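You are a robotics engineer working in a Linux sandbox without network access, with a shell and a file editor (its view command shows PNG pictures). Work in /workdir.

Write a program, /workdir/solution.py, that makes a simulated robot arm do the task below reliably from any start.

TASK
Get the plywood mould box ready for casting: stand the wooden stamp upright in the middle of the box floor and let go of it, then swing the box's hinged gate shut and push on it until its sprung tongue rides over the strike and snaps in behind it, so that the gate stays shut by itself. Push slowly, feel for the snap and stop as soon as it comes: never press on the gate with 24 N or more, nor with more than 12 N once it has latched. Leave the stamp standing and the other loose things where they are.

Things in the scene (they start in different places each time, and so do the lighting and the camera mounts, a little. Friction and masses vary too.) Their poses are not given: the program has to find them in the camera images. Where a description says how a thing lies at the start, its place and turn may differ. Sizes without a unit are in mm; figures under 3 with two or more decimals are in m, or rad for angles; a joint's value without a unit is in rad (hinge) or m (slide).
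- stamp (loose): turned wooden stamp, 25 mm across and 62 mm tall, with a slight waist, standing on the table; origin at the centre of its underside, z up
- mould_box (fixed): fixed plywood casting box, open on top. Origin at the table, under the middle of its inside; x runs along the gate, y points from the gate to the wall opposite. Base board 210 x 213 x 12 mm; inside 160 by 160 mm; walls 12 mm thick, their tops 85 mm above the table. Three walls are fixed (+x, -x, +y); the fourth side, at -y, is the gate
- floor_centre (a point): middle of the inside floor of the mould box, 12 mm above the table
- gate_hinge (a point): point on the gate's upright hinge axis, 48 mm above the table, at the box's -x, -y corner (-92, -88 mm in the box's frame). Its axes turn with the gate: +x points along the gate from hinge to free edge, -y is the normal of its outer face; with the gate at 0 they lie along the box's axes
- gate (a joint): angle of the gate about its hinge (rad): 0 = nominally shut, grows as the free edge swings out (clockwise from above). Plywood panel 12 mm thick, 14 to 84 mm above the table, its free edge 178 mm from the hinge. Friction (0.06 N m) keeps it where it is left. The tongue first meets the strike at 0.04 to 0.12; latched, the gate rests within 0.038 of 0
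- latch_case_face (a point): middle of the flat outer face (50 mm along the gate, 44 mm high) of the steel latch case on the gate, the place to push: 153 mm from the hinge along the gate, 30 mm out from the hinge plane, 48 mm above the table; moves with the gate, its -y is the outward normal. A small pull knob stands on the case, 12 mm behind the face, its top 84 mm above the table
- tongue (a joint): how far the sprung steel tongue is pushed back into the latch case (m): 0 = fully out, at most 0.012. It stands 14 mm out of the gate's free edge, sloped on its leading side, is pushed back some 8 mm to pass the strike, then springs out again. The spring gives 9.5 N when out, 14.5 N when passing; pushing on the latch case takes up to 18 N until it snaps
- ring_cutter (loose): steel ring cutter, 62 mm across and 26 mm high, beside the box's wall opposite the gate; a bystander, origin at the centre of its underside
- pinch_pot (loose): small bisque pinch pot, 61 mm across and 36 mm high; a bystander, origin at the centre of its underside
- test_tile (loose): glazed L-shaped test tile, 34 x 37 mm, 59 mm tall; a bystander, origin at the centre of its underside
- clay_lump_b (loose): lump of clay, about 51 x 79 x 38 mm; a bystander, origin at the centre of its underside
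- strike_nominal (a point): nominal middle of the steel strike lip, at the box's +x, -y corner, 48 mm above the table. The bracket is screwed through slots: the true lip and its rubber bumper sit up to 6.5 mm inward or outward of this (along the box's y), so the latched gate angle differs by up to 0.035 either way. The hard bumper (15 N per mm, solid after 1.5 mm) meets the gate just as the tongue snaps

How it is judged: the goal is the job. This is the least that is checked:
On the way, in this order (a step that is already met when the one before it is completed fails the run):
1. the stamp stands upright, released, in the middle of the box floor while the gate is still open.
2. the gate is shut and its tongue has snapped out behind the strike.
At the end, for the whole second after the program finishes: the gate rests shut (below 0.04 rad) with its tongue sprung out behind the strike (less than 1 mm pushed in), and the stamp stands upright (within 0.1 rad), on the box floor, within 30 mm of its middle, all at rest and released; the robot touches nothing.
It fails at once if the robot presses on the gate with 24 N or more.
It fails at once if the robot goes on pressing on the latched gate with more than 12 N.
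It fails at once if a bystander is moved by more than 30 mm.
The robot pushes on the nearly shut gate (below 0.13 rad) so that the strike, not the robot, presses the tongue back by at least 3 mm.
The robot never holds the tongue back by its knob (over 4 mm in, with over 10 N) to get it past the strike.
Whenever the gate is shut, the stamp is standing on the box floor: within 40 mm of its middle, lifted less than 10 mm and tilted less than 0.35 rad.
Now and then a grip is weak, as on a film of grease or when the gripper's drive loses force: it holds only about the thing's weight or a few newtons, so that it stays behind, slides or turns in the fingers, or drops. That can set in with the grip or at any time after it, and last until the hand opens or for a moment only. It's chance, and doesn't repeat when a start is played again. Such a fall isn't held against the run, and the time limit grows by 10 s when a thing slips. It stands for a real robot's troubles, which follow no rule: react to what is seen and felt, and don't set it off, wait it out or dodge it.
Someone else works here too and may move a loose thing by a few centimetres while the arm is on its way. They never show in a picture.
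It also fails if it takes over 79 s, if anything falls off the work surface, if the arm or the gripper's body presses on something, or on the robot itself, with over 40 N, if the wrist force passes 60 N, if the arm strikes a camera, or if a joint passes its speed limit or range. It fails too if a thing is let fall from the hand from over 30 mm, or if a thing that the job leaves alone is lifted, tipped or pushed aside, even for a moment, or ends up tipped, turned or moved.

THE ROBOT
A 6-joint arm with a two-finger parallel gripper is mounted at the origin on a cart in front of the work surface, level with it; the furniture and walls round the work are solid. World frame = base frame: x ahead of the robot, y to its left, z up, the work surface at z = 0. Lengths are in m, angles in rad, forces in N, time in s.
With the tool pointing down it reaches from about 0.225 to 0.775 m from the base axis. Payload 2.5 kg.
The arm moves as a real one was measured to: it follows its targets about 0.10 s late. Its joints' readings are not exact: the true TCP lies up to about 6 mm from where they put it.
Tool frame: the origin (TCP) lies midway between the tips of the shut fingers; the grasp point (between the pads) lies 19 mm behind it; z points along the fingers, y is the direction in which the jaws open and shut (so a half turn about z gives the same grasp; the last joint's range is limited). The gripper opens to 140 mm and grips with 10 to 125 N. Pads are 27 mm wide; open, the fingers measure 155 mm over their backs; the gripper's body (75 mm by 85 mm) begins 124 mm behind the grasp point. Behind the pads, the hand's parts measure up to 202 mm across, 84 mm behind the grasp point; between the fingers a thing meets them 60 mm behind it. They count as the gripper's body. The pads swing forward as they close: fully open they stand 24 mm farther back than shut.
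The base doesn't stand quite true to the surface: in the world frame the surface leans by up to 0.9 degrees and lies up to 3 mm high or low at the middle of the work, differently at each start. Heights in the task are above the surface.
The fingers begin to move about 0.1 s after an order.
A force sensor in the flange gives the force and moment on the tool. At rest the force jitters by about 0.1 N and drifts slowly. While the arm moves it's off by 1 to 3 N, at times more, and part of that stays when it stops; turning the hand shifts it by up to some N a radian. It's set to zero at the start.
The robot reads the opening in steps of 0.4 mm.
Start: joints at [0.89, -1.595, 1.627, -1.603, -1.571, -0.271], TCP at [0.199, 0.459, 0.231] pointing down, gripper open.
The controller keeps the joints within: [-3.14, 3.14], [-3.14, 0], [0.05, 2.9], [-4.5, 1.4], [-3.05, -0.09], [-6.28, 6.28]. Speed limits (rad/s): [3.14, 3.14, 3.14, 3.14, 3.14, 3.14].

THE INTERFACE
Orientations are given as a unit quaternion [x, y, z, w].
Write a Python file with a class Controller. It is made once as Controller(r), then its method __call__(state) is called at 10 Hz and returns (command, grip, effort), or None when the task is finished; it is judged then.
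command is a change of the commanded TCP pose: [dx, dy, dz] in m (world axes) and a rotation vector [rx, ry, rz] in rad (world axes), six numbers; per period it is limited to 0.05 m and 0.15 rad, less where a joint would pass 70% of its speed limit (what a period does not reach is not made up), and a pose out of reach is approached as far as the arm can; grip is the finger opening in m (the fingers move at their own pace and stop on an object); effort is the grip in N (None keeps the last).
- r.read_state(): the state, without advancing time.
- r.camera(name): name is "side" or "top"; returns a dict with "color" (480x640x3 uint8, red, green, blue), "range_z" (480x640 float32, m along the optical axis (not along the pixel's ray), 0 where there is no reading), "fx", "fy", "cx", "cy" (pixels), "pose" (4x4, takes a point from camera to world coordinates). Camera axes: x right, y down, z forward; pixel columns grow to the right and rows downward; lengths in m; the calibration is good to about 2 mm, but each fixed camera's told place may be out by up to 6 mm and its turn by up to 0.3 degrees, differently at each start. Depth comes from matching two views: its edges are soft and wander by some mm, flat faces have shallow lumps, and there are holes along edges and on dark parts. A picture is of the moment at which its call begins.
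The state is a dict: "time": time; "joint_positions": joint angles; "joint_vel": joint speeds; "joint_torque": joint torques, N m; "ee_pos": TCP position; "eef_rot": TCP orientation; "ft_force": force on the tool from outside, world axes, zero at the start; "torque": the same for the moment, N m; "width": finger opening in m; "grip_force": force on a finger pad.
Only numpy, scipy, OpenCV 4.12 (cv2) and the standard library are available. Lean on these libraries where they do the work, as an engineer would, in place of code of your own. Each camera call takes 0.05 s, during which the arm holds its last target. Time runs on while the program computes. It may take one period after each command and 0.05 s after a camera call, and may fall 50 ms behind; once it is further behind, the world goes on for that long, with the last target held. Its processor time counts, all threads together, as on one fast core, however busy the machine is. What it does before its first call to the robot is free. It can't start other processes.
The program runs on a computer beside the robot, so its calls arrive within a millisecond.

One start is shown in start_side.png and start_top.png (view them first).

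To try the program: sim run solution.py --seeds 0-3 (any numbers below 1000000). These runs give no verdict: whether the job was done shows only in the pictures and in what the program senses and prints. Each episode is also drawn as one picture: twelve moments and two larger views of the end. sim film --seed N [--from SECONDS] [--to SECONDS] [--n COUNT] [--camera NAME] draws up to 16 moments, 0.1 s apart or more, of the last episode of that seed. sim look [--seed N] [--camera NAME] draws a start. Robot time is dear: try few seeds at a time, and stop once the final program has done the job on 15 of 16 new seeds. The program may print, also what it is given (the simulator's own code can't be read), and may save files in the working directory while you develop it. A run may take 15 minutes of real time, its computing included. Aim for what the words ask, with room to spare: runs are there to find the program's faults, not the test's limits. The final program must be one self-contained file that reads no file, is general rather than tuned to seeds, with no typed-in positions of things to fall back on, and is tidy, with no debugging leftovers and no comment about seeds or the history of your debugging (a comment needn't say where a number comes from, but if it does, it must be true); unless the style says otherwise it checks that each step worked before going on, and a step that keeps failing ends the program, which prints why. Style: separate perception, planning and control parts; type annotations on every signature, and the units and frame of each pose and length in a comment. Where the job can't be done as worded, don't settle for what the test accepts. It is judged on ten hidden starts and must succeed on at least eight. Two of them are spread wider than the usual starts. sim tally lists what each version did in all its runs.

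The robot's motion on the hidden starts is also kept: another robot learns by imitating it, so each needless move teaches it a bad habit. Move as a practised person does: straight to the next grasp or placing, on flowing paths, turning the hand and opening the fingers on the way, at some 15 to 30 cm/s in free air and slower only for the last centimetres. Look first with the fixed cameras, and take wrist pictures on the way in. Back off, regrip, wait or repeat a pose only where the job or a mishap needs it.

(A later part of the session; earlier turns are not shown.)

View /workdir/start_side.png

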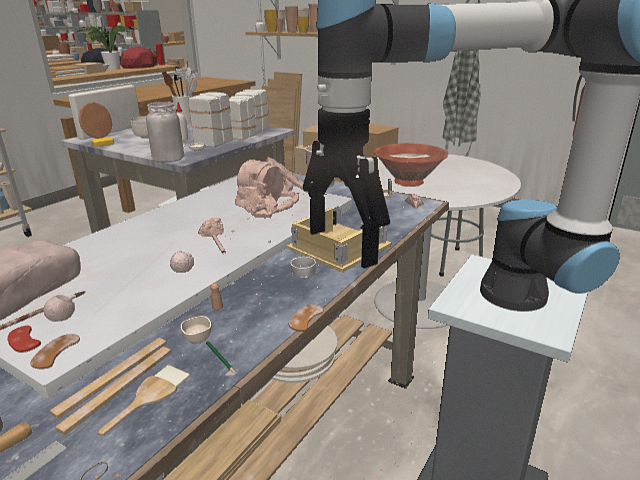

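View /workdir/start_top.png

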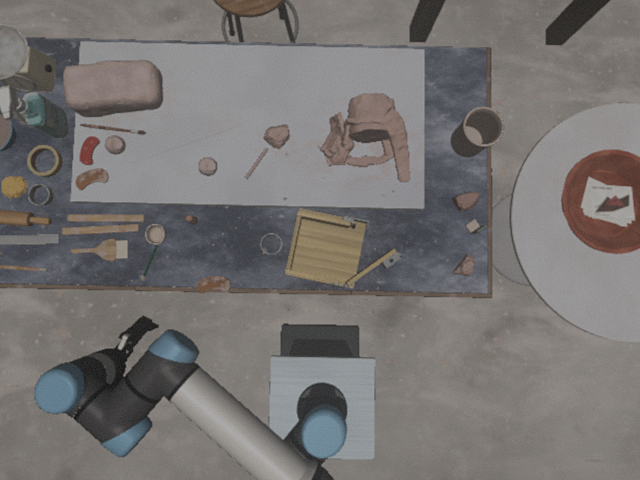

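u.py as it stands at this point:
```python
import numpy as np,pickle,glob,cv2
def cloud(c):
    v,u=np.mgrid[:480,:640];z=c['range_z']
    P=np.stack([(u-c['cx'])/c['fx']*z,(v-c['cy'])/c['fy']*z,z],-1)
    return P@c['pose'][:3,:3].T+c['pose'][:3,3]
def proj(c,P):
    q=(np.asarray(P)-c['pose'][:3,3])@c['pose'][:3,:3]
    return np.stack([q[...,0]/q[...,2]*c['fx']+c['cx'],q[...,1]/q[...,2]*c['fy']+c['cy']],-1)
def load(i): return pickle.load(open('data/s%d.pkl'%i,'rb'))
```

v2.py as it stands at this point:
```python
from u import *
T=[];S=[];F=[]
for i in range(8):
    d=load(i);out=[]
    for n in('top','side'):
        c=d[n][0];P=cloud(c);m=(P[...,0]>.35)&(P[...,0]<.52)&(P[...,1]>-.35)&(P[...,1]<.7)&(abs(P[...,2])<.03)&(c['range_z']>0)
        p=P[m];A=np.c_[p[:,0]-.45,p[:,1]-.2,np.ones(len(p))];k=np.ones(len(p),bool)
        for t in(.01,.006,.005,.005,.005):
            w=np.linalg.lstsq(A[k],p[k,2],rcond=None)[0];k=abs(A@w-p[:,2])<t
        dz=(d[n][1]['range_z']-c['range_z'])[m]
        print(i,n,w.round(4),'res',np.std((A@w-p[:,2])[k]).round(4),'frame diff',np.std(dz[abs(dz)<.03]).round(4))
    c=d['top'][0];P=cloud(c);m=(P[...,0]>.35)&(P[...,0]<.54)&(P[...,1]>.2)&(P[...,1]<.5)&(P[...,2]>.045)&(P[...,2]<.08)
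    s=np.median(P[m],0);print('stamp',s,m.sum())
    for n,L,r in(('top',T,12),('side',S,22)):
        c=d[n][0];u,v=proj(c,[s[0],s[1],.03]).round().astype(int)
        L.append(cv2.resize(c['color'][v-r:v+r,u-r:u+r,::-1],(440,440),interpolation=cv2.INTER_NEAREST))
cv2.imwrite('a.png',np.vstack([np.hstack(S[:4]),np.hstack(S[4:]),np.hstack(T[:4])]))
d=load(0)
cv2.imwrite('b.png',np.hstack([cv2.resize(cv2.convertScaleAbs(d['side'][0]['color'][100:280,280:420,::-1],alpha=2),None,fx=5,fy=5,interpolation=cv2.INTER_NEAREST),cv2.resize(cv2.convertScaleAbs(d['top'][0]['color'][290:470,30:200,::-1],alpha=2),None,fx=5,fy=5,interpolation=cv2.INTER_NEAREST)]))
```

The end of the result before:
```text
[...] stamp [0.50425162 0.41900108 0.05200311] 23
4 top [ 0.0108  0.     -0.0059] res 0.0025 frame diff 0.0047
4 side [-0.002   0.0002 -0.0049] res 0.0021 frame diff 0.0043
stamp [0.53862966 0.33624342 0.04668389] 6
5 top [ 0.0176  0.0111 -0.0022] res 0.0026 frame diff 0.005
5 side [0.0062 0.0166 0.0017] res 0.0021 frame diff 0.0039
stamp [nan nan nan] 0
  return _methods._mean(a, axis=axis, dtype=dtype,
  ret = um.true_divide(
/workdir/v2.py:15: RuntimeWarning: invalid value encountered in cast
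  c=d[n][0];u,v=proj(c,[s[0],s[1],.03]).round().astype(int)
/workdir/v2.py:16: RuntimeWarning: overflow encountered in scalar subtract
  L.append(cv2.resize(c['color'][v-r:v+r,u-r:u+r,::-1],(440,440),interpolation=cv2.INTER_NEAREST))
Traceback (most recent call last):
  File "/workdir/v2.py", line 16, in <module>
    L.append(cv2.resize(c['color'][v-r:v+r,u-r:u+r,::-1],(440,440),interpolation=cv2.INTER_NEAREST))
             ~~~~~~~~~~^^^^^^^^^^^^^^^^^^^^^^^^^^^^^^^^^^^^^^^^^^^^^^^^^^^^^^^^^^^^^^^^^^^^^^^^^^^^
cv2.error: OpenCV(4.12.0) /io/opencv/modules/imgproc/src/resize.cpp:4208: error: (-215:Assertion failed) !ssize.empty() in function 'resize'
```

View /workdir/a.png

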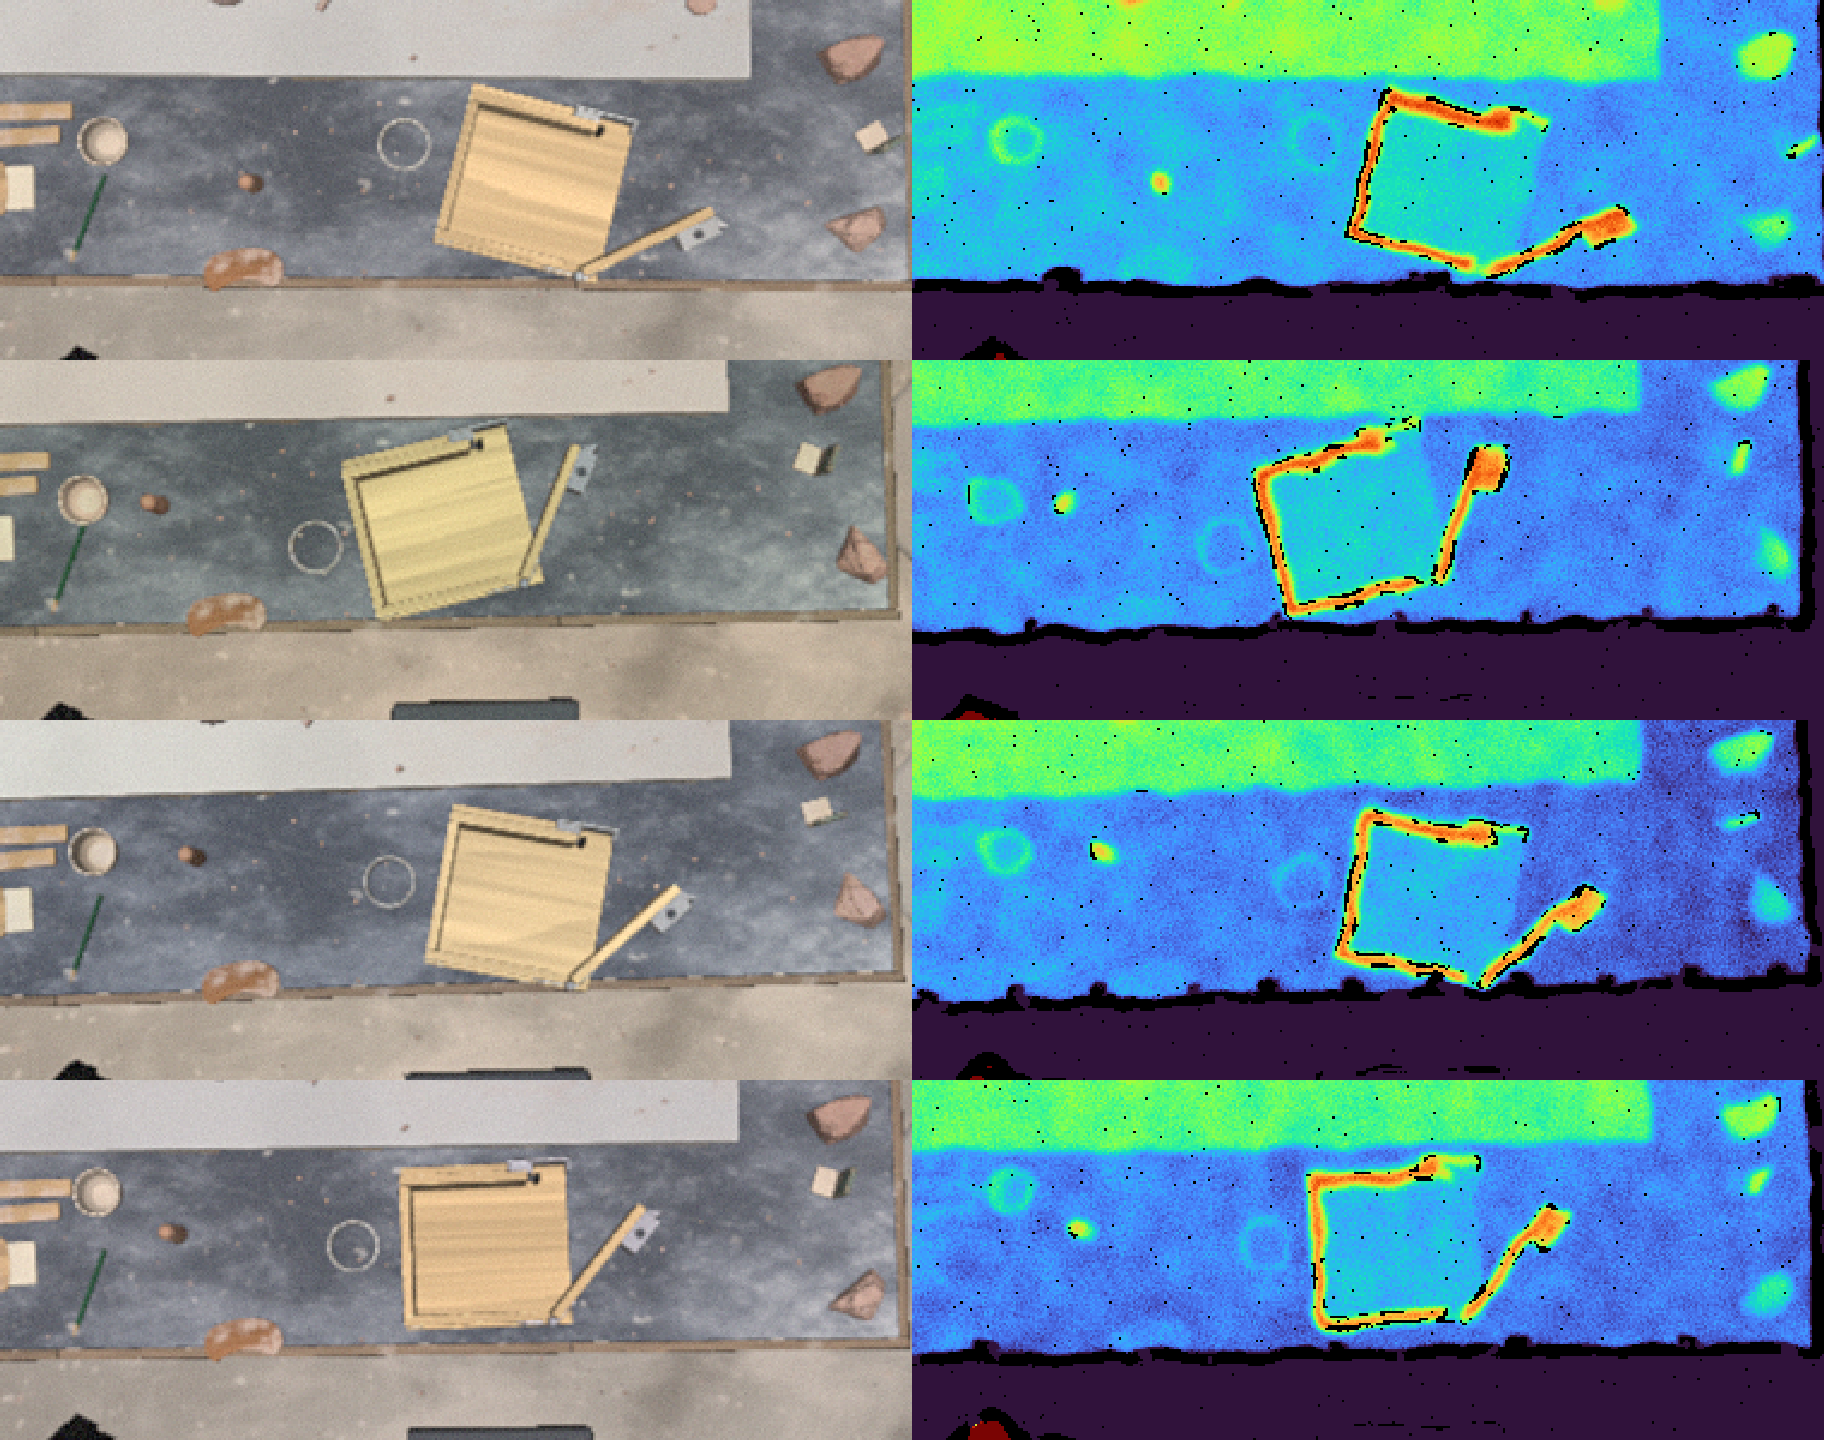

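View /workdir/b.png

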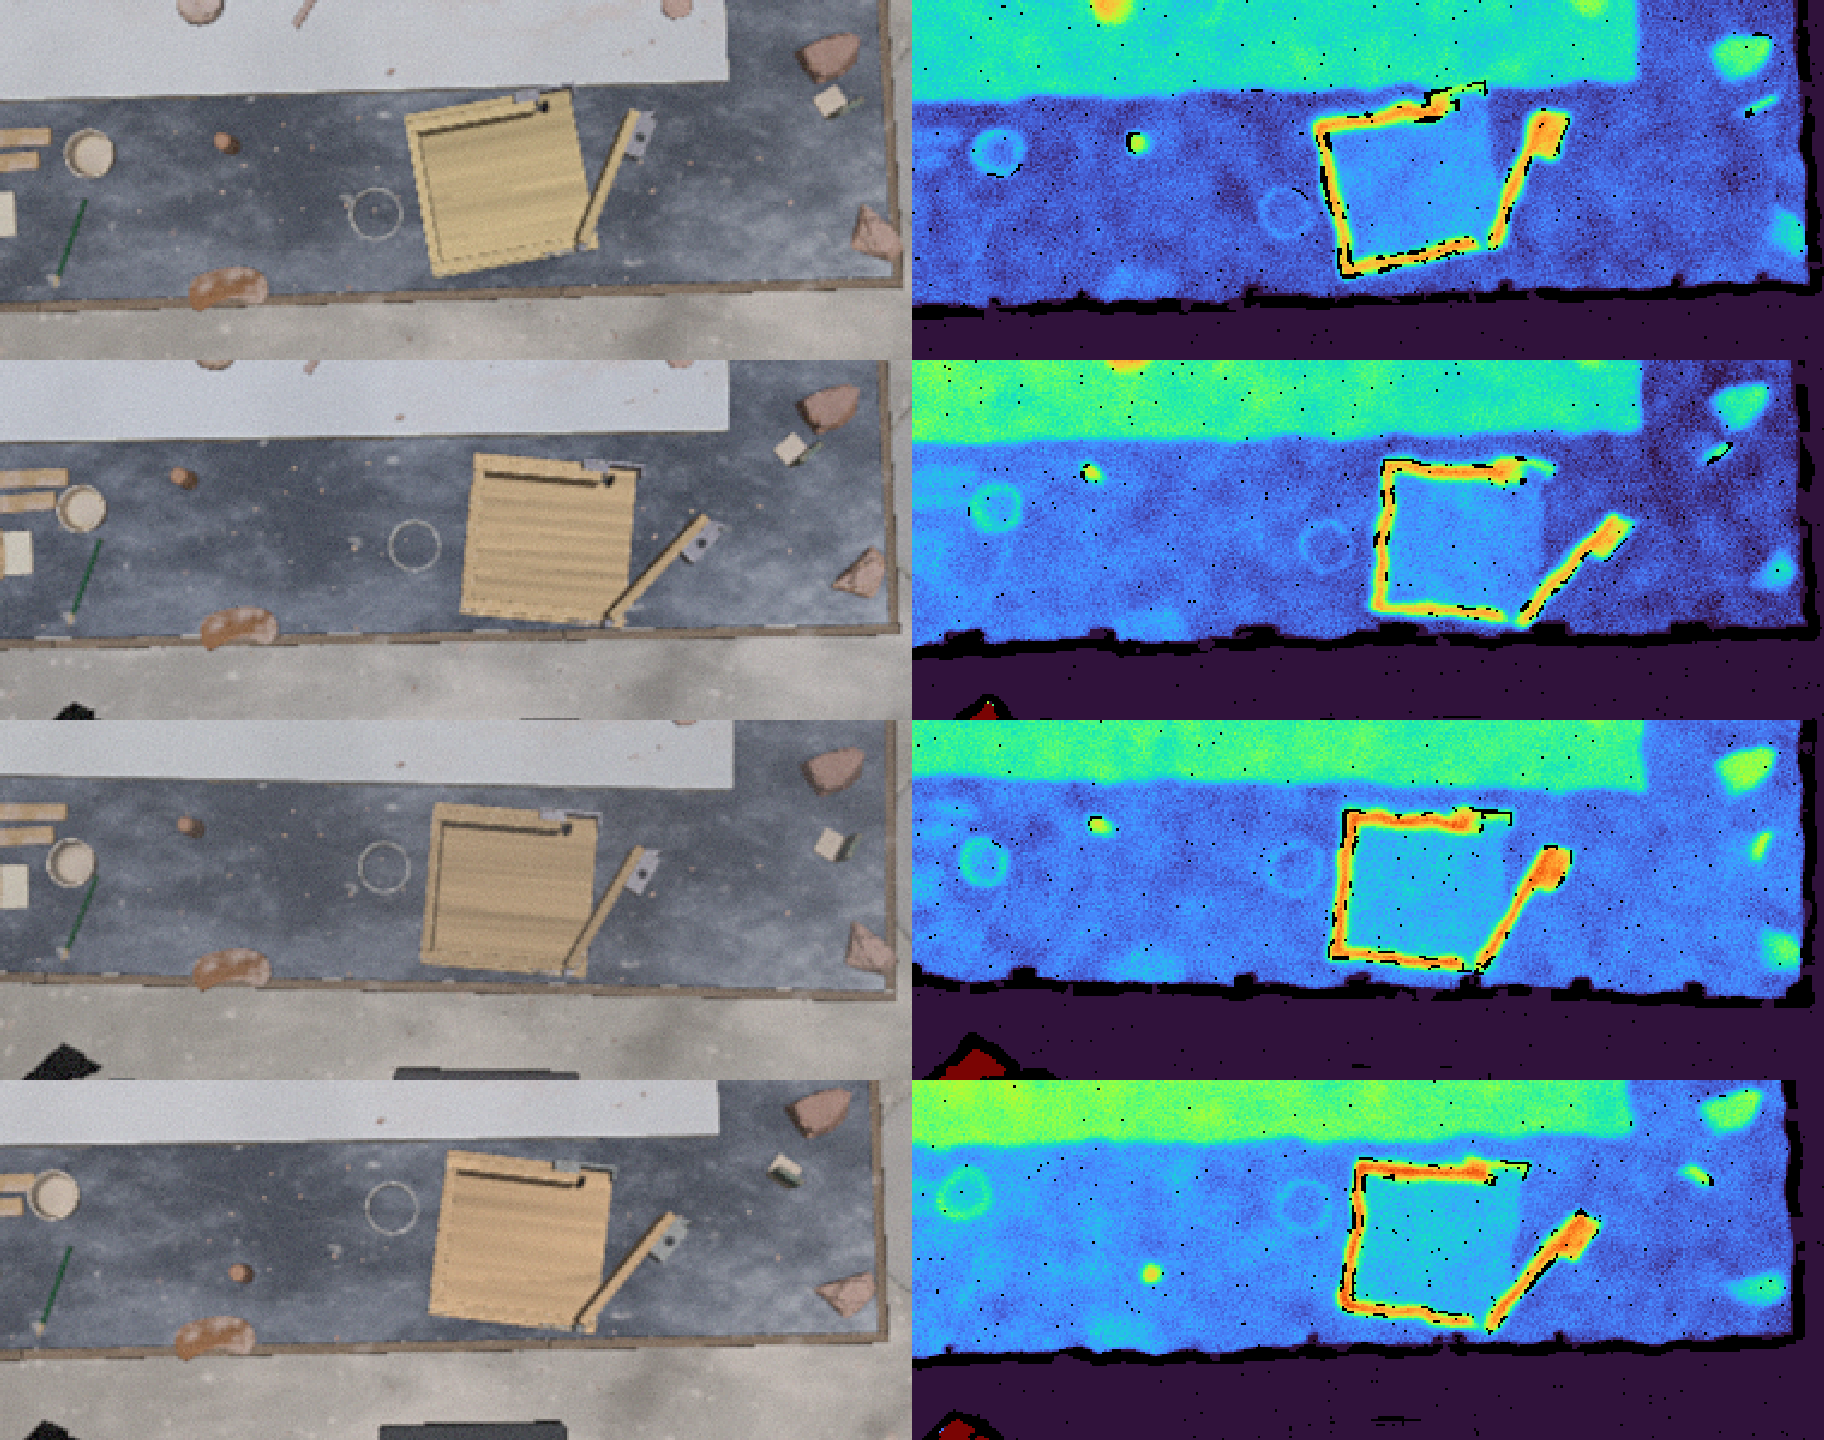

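```bash
cd /workdir; sed -i 's/(P\[...,0\]<.54)&(P\[...,1\]>.2)&(P\[...,1\]<.5)&(P\[...,2\]>.045)/(P[...,0]<.575)\&(P[...,1]>.2)\&(P[...,1]<.47)\&(P[...,2]>.04)/' v2.py; python3 v2.py | tail -12
```

View /workdir/a.png

View /workdir/b.png

```text
4 top [ 0.0108  0.     -0.0059] res 0.0025 frame diff 0.0047
4 side [-0.002   0.0002 -0.0049] res 0.0021 frame diff 0.0043
stamp [0.54213109 0.33444432 0.04559596] 26
5 top [ 0.0176  0.0111 -0.0022] res 0.0026 frame diff 0.005
5 side [0.0062 0.0166 0.0017] res 0.0021 frame diff 0.0039
stamp [0.56258743 0.40319827 0.05127229] 22
6 top [ 0.0047 -0.0003  0.0007] res 0.0026 frame diff 0.0048
6 side [0.0009 0.0035 0.0071] res 0.0021 frame diff 0.004
stamp [0.54454305 0.39201172 0.04862519] 25
7 top [0.0232 0.0104 0.0037] res 0.0026 frame diff 0.0046
7 side [0.0082 0.0166 0.0026] res 0.0021 frame diff 0.004
stamp [0.44086979 0.29753113 0.05254877] 34
```

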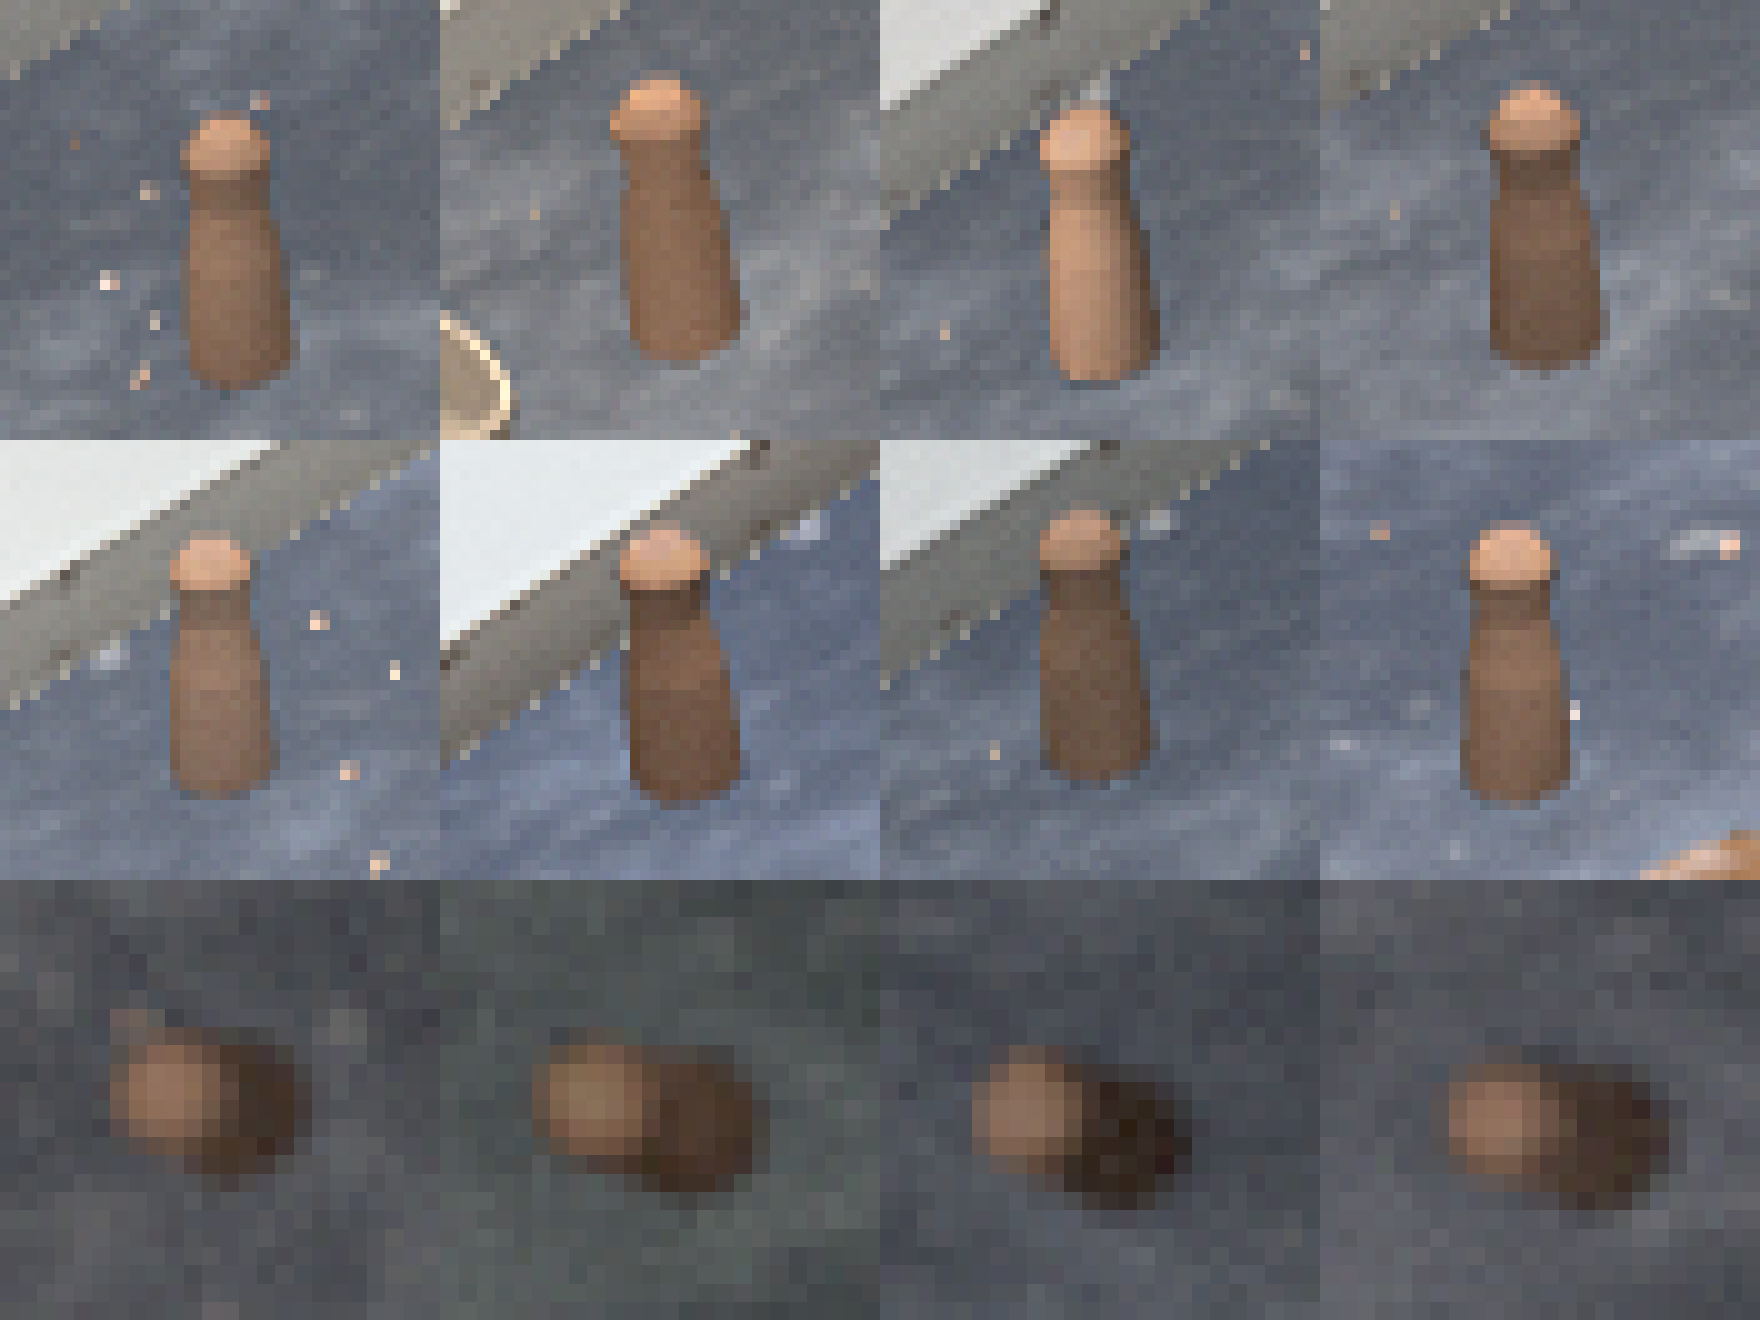

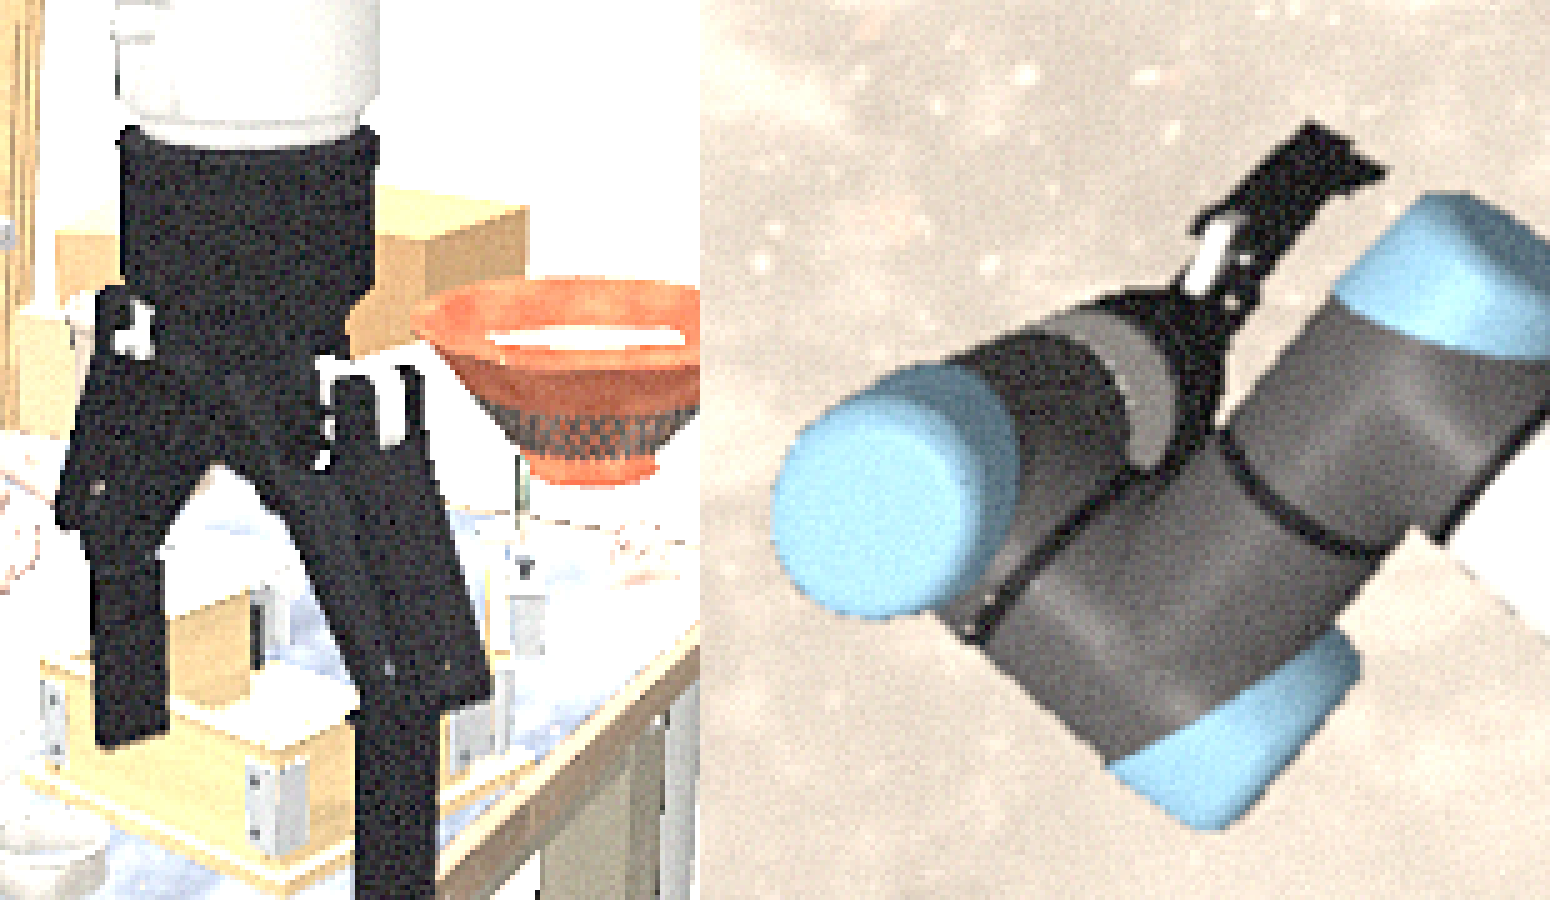

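```bash
cd /workdir; cat > v3.py <<'E'
from u import *
R=[]
for i in range(8):
    d=load(i);c=d['top'][0];P=cloud(c)
    im=cv2.GaussianBlur(c['color'].astype('f4'),(0,0),.7)+4
    L=np.log(im);rg=L[...,0]-L[...,1];gb=L[...,1]-L[...,2]
    m=(abs(P[...,2])<.02)&(c['range_z']>0)&(P[...,0]>.3)
    r0,g0=np.median(rg[m]),np.median(gb[m])
    m2=(P[...,0]>.35)&(P[...,0]<.575)&(P[...,1]>.2)&(P[...,1]<.47)&(P[...,2]>.04)&(P[...,2]<.08)
    m3=(abs(P[...,0]-.46)<.04)&(abs(P[...,1]-.02)<.04)
    m4=(abs(P[...,0]-.85)<.04)&(abs(P[...,1]+.08)<.04)
    print(i,'table %.2f %.2f'%(r0,g0),*['%s %.2f %.2f'%(n,np.median(rg[k])-r0,np.median(gb[k])-g0) for n,k in(('stamp',m2),('ply',m3),('clay',m4))])
    R.append(cv2.applyColorMap(np.clip((rg-r0)[100:320,60:510]/.5*255,0,255).astype('u1'),cv2.COLORMAP_TURBO))
cv2.imwrite('a.png',cv2.resize(np.vstack([np.hstack(R[i:i+2]) for i in(0,2,4)]),None,fx=2,fy=2,interpolation=0))
E
python3 v3.py
```

View /workdir/a.png

```text
0 table -0.01 -0.05 stamp 0.24 0.21 ply 0.17 0.32 clay 0.19 0.14
1 table -0.05 -0.00 stamp 0.30 0.21 ply 0.14 0.33 clay 0.24 0.14
2 table -0.03 -0.07 stamp 0.26 0.23 ply 0.16 0.32 clay 0.20 0.15
3 table -0.01 -0.06 stamp 0.24 0.21 ply 0.18 0.33 clay 0.19 0.14
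4 table -0.02 -0.07 stamp 0.26 0.23 ply 0.14 0.32 clay 0.18 0.12
5 table -0.05 -0.11 stamp 0.26 0.25 ply 0.18 0.32 clay 0.19 0.16
6 table -0.03 -0.09 stamp 0.23 0.20 ply 0.17 0.29 clay 0.17 0.13
7 table -0.03 -0.09 stamp 0.26 0.25 ply 0.20 0.31 clay 0.19 0.15
```

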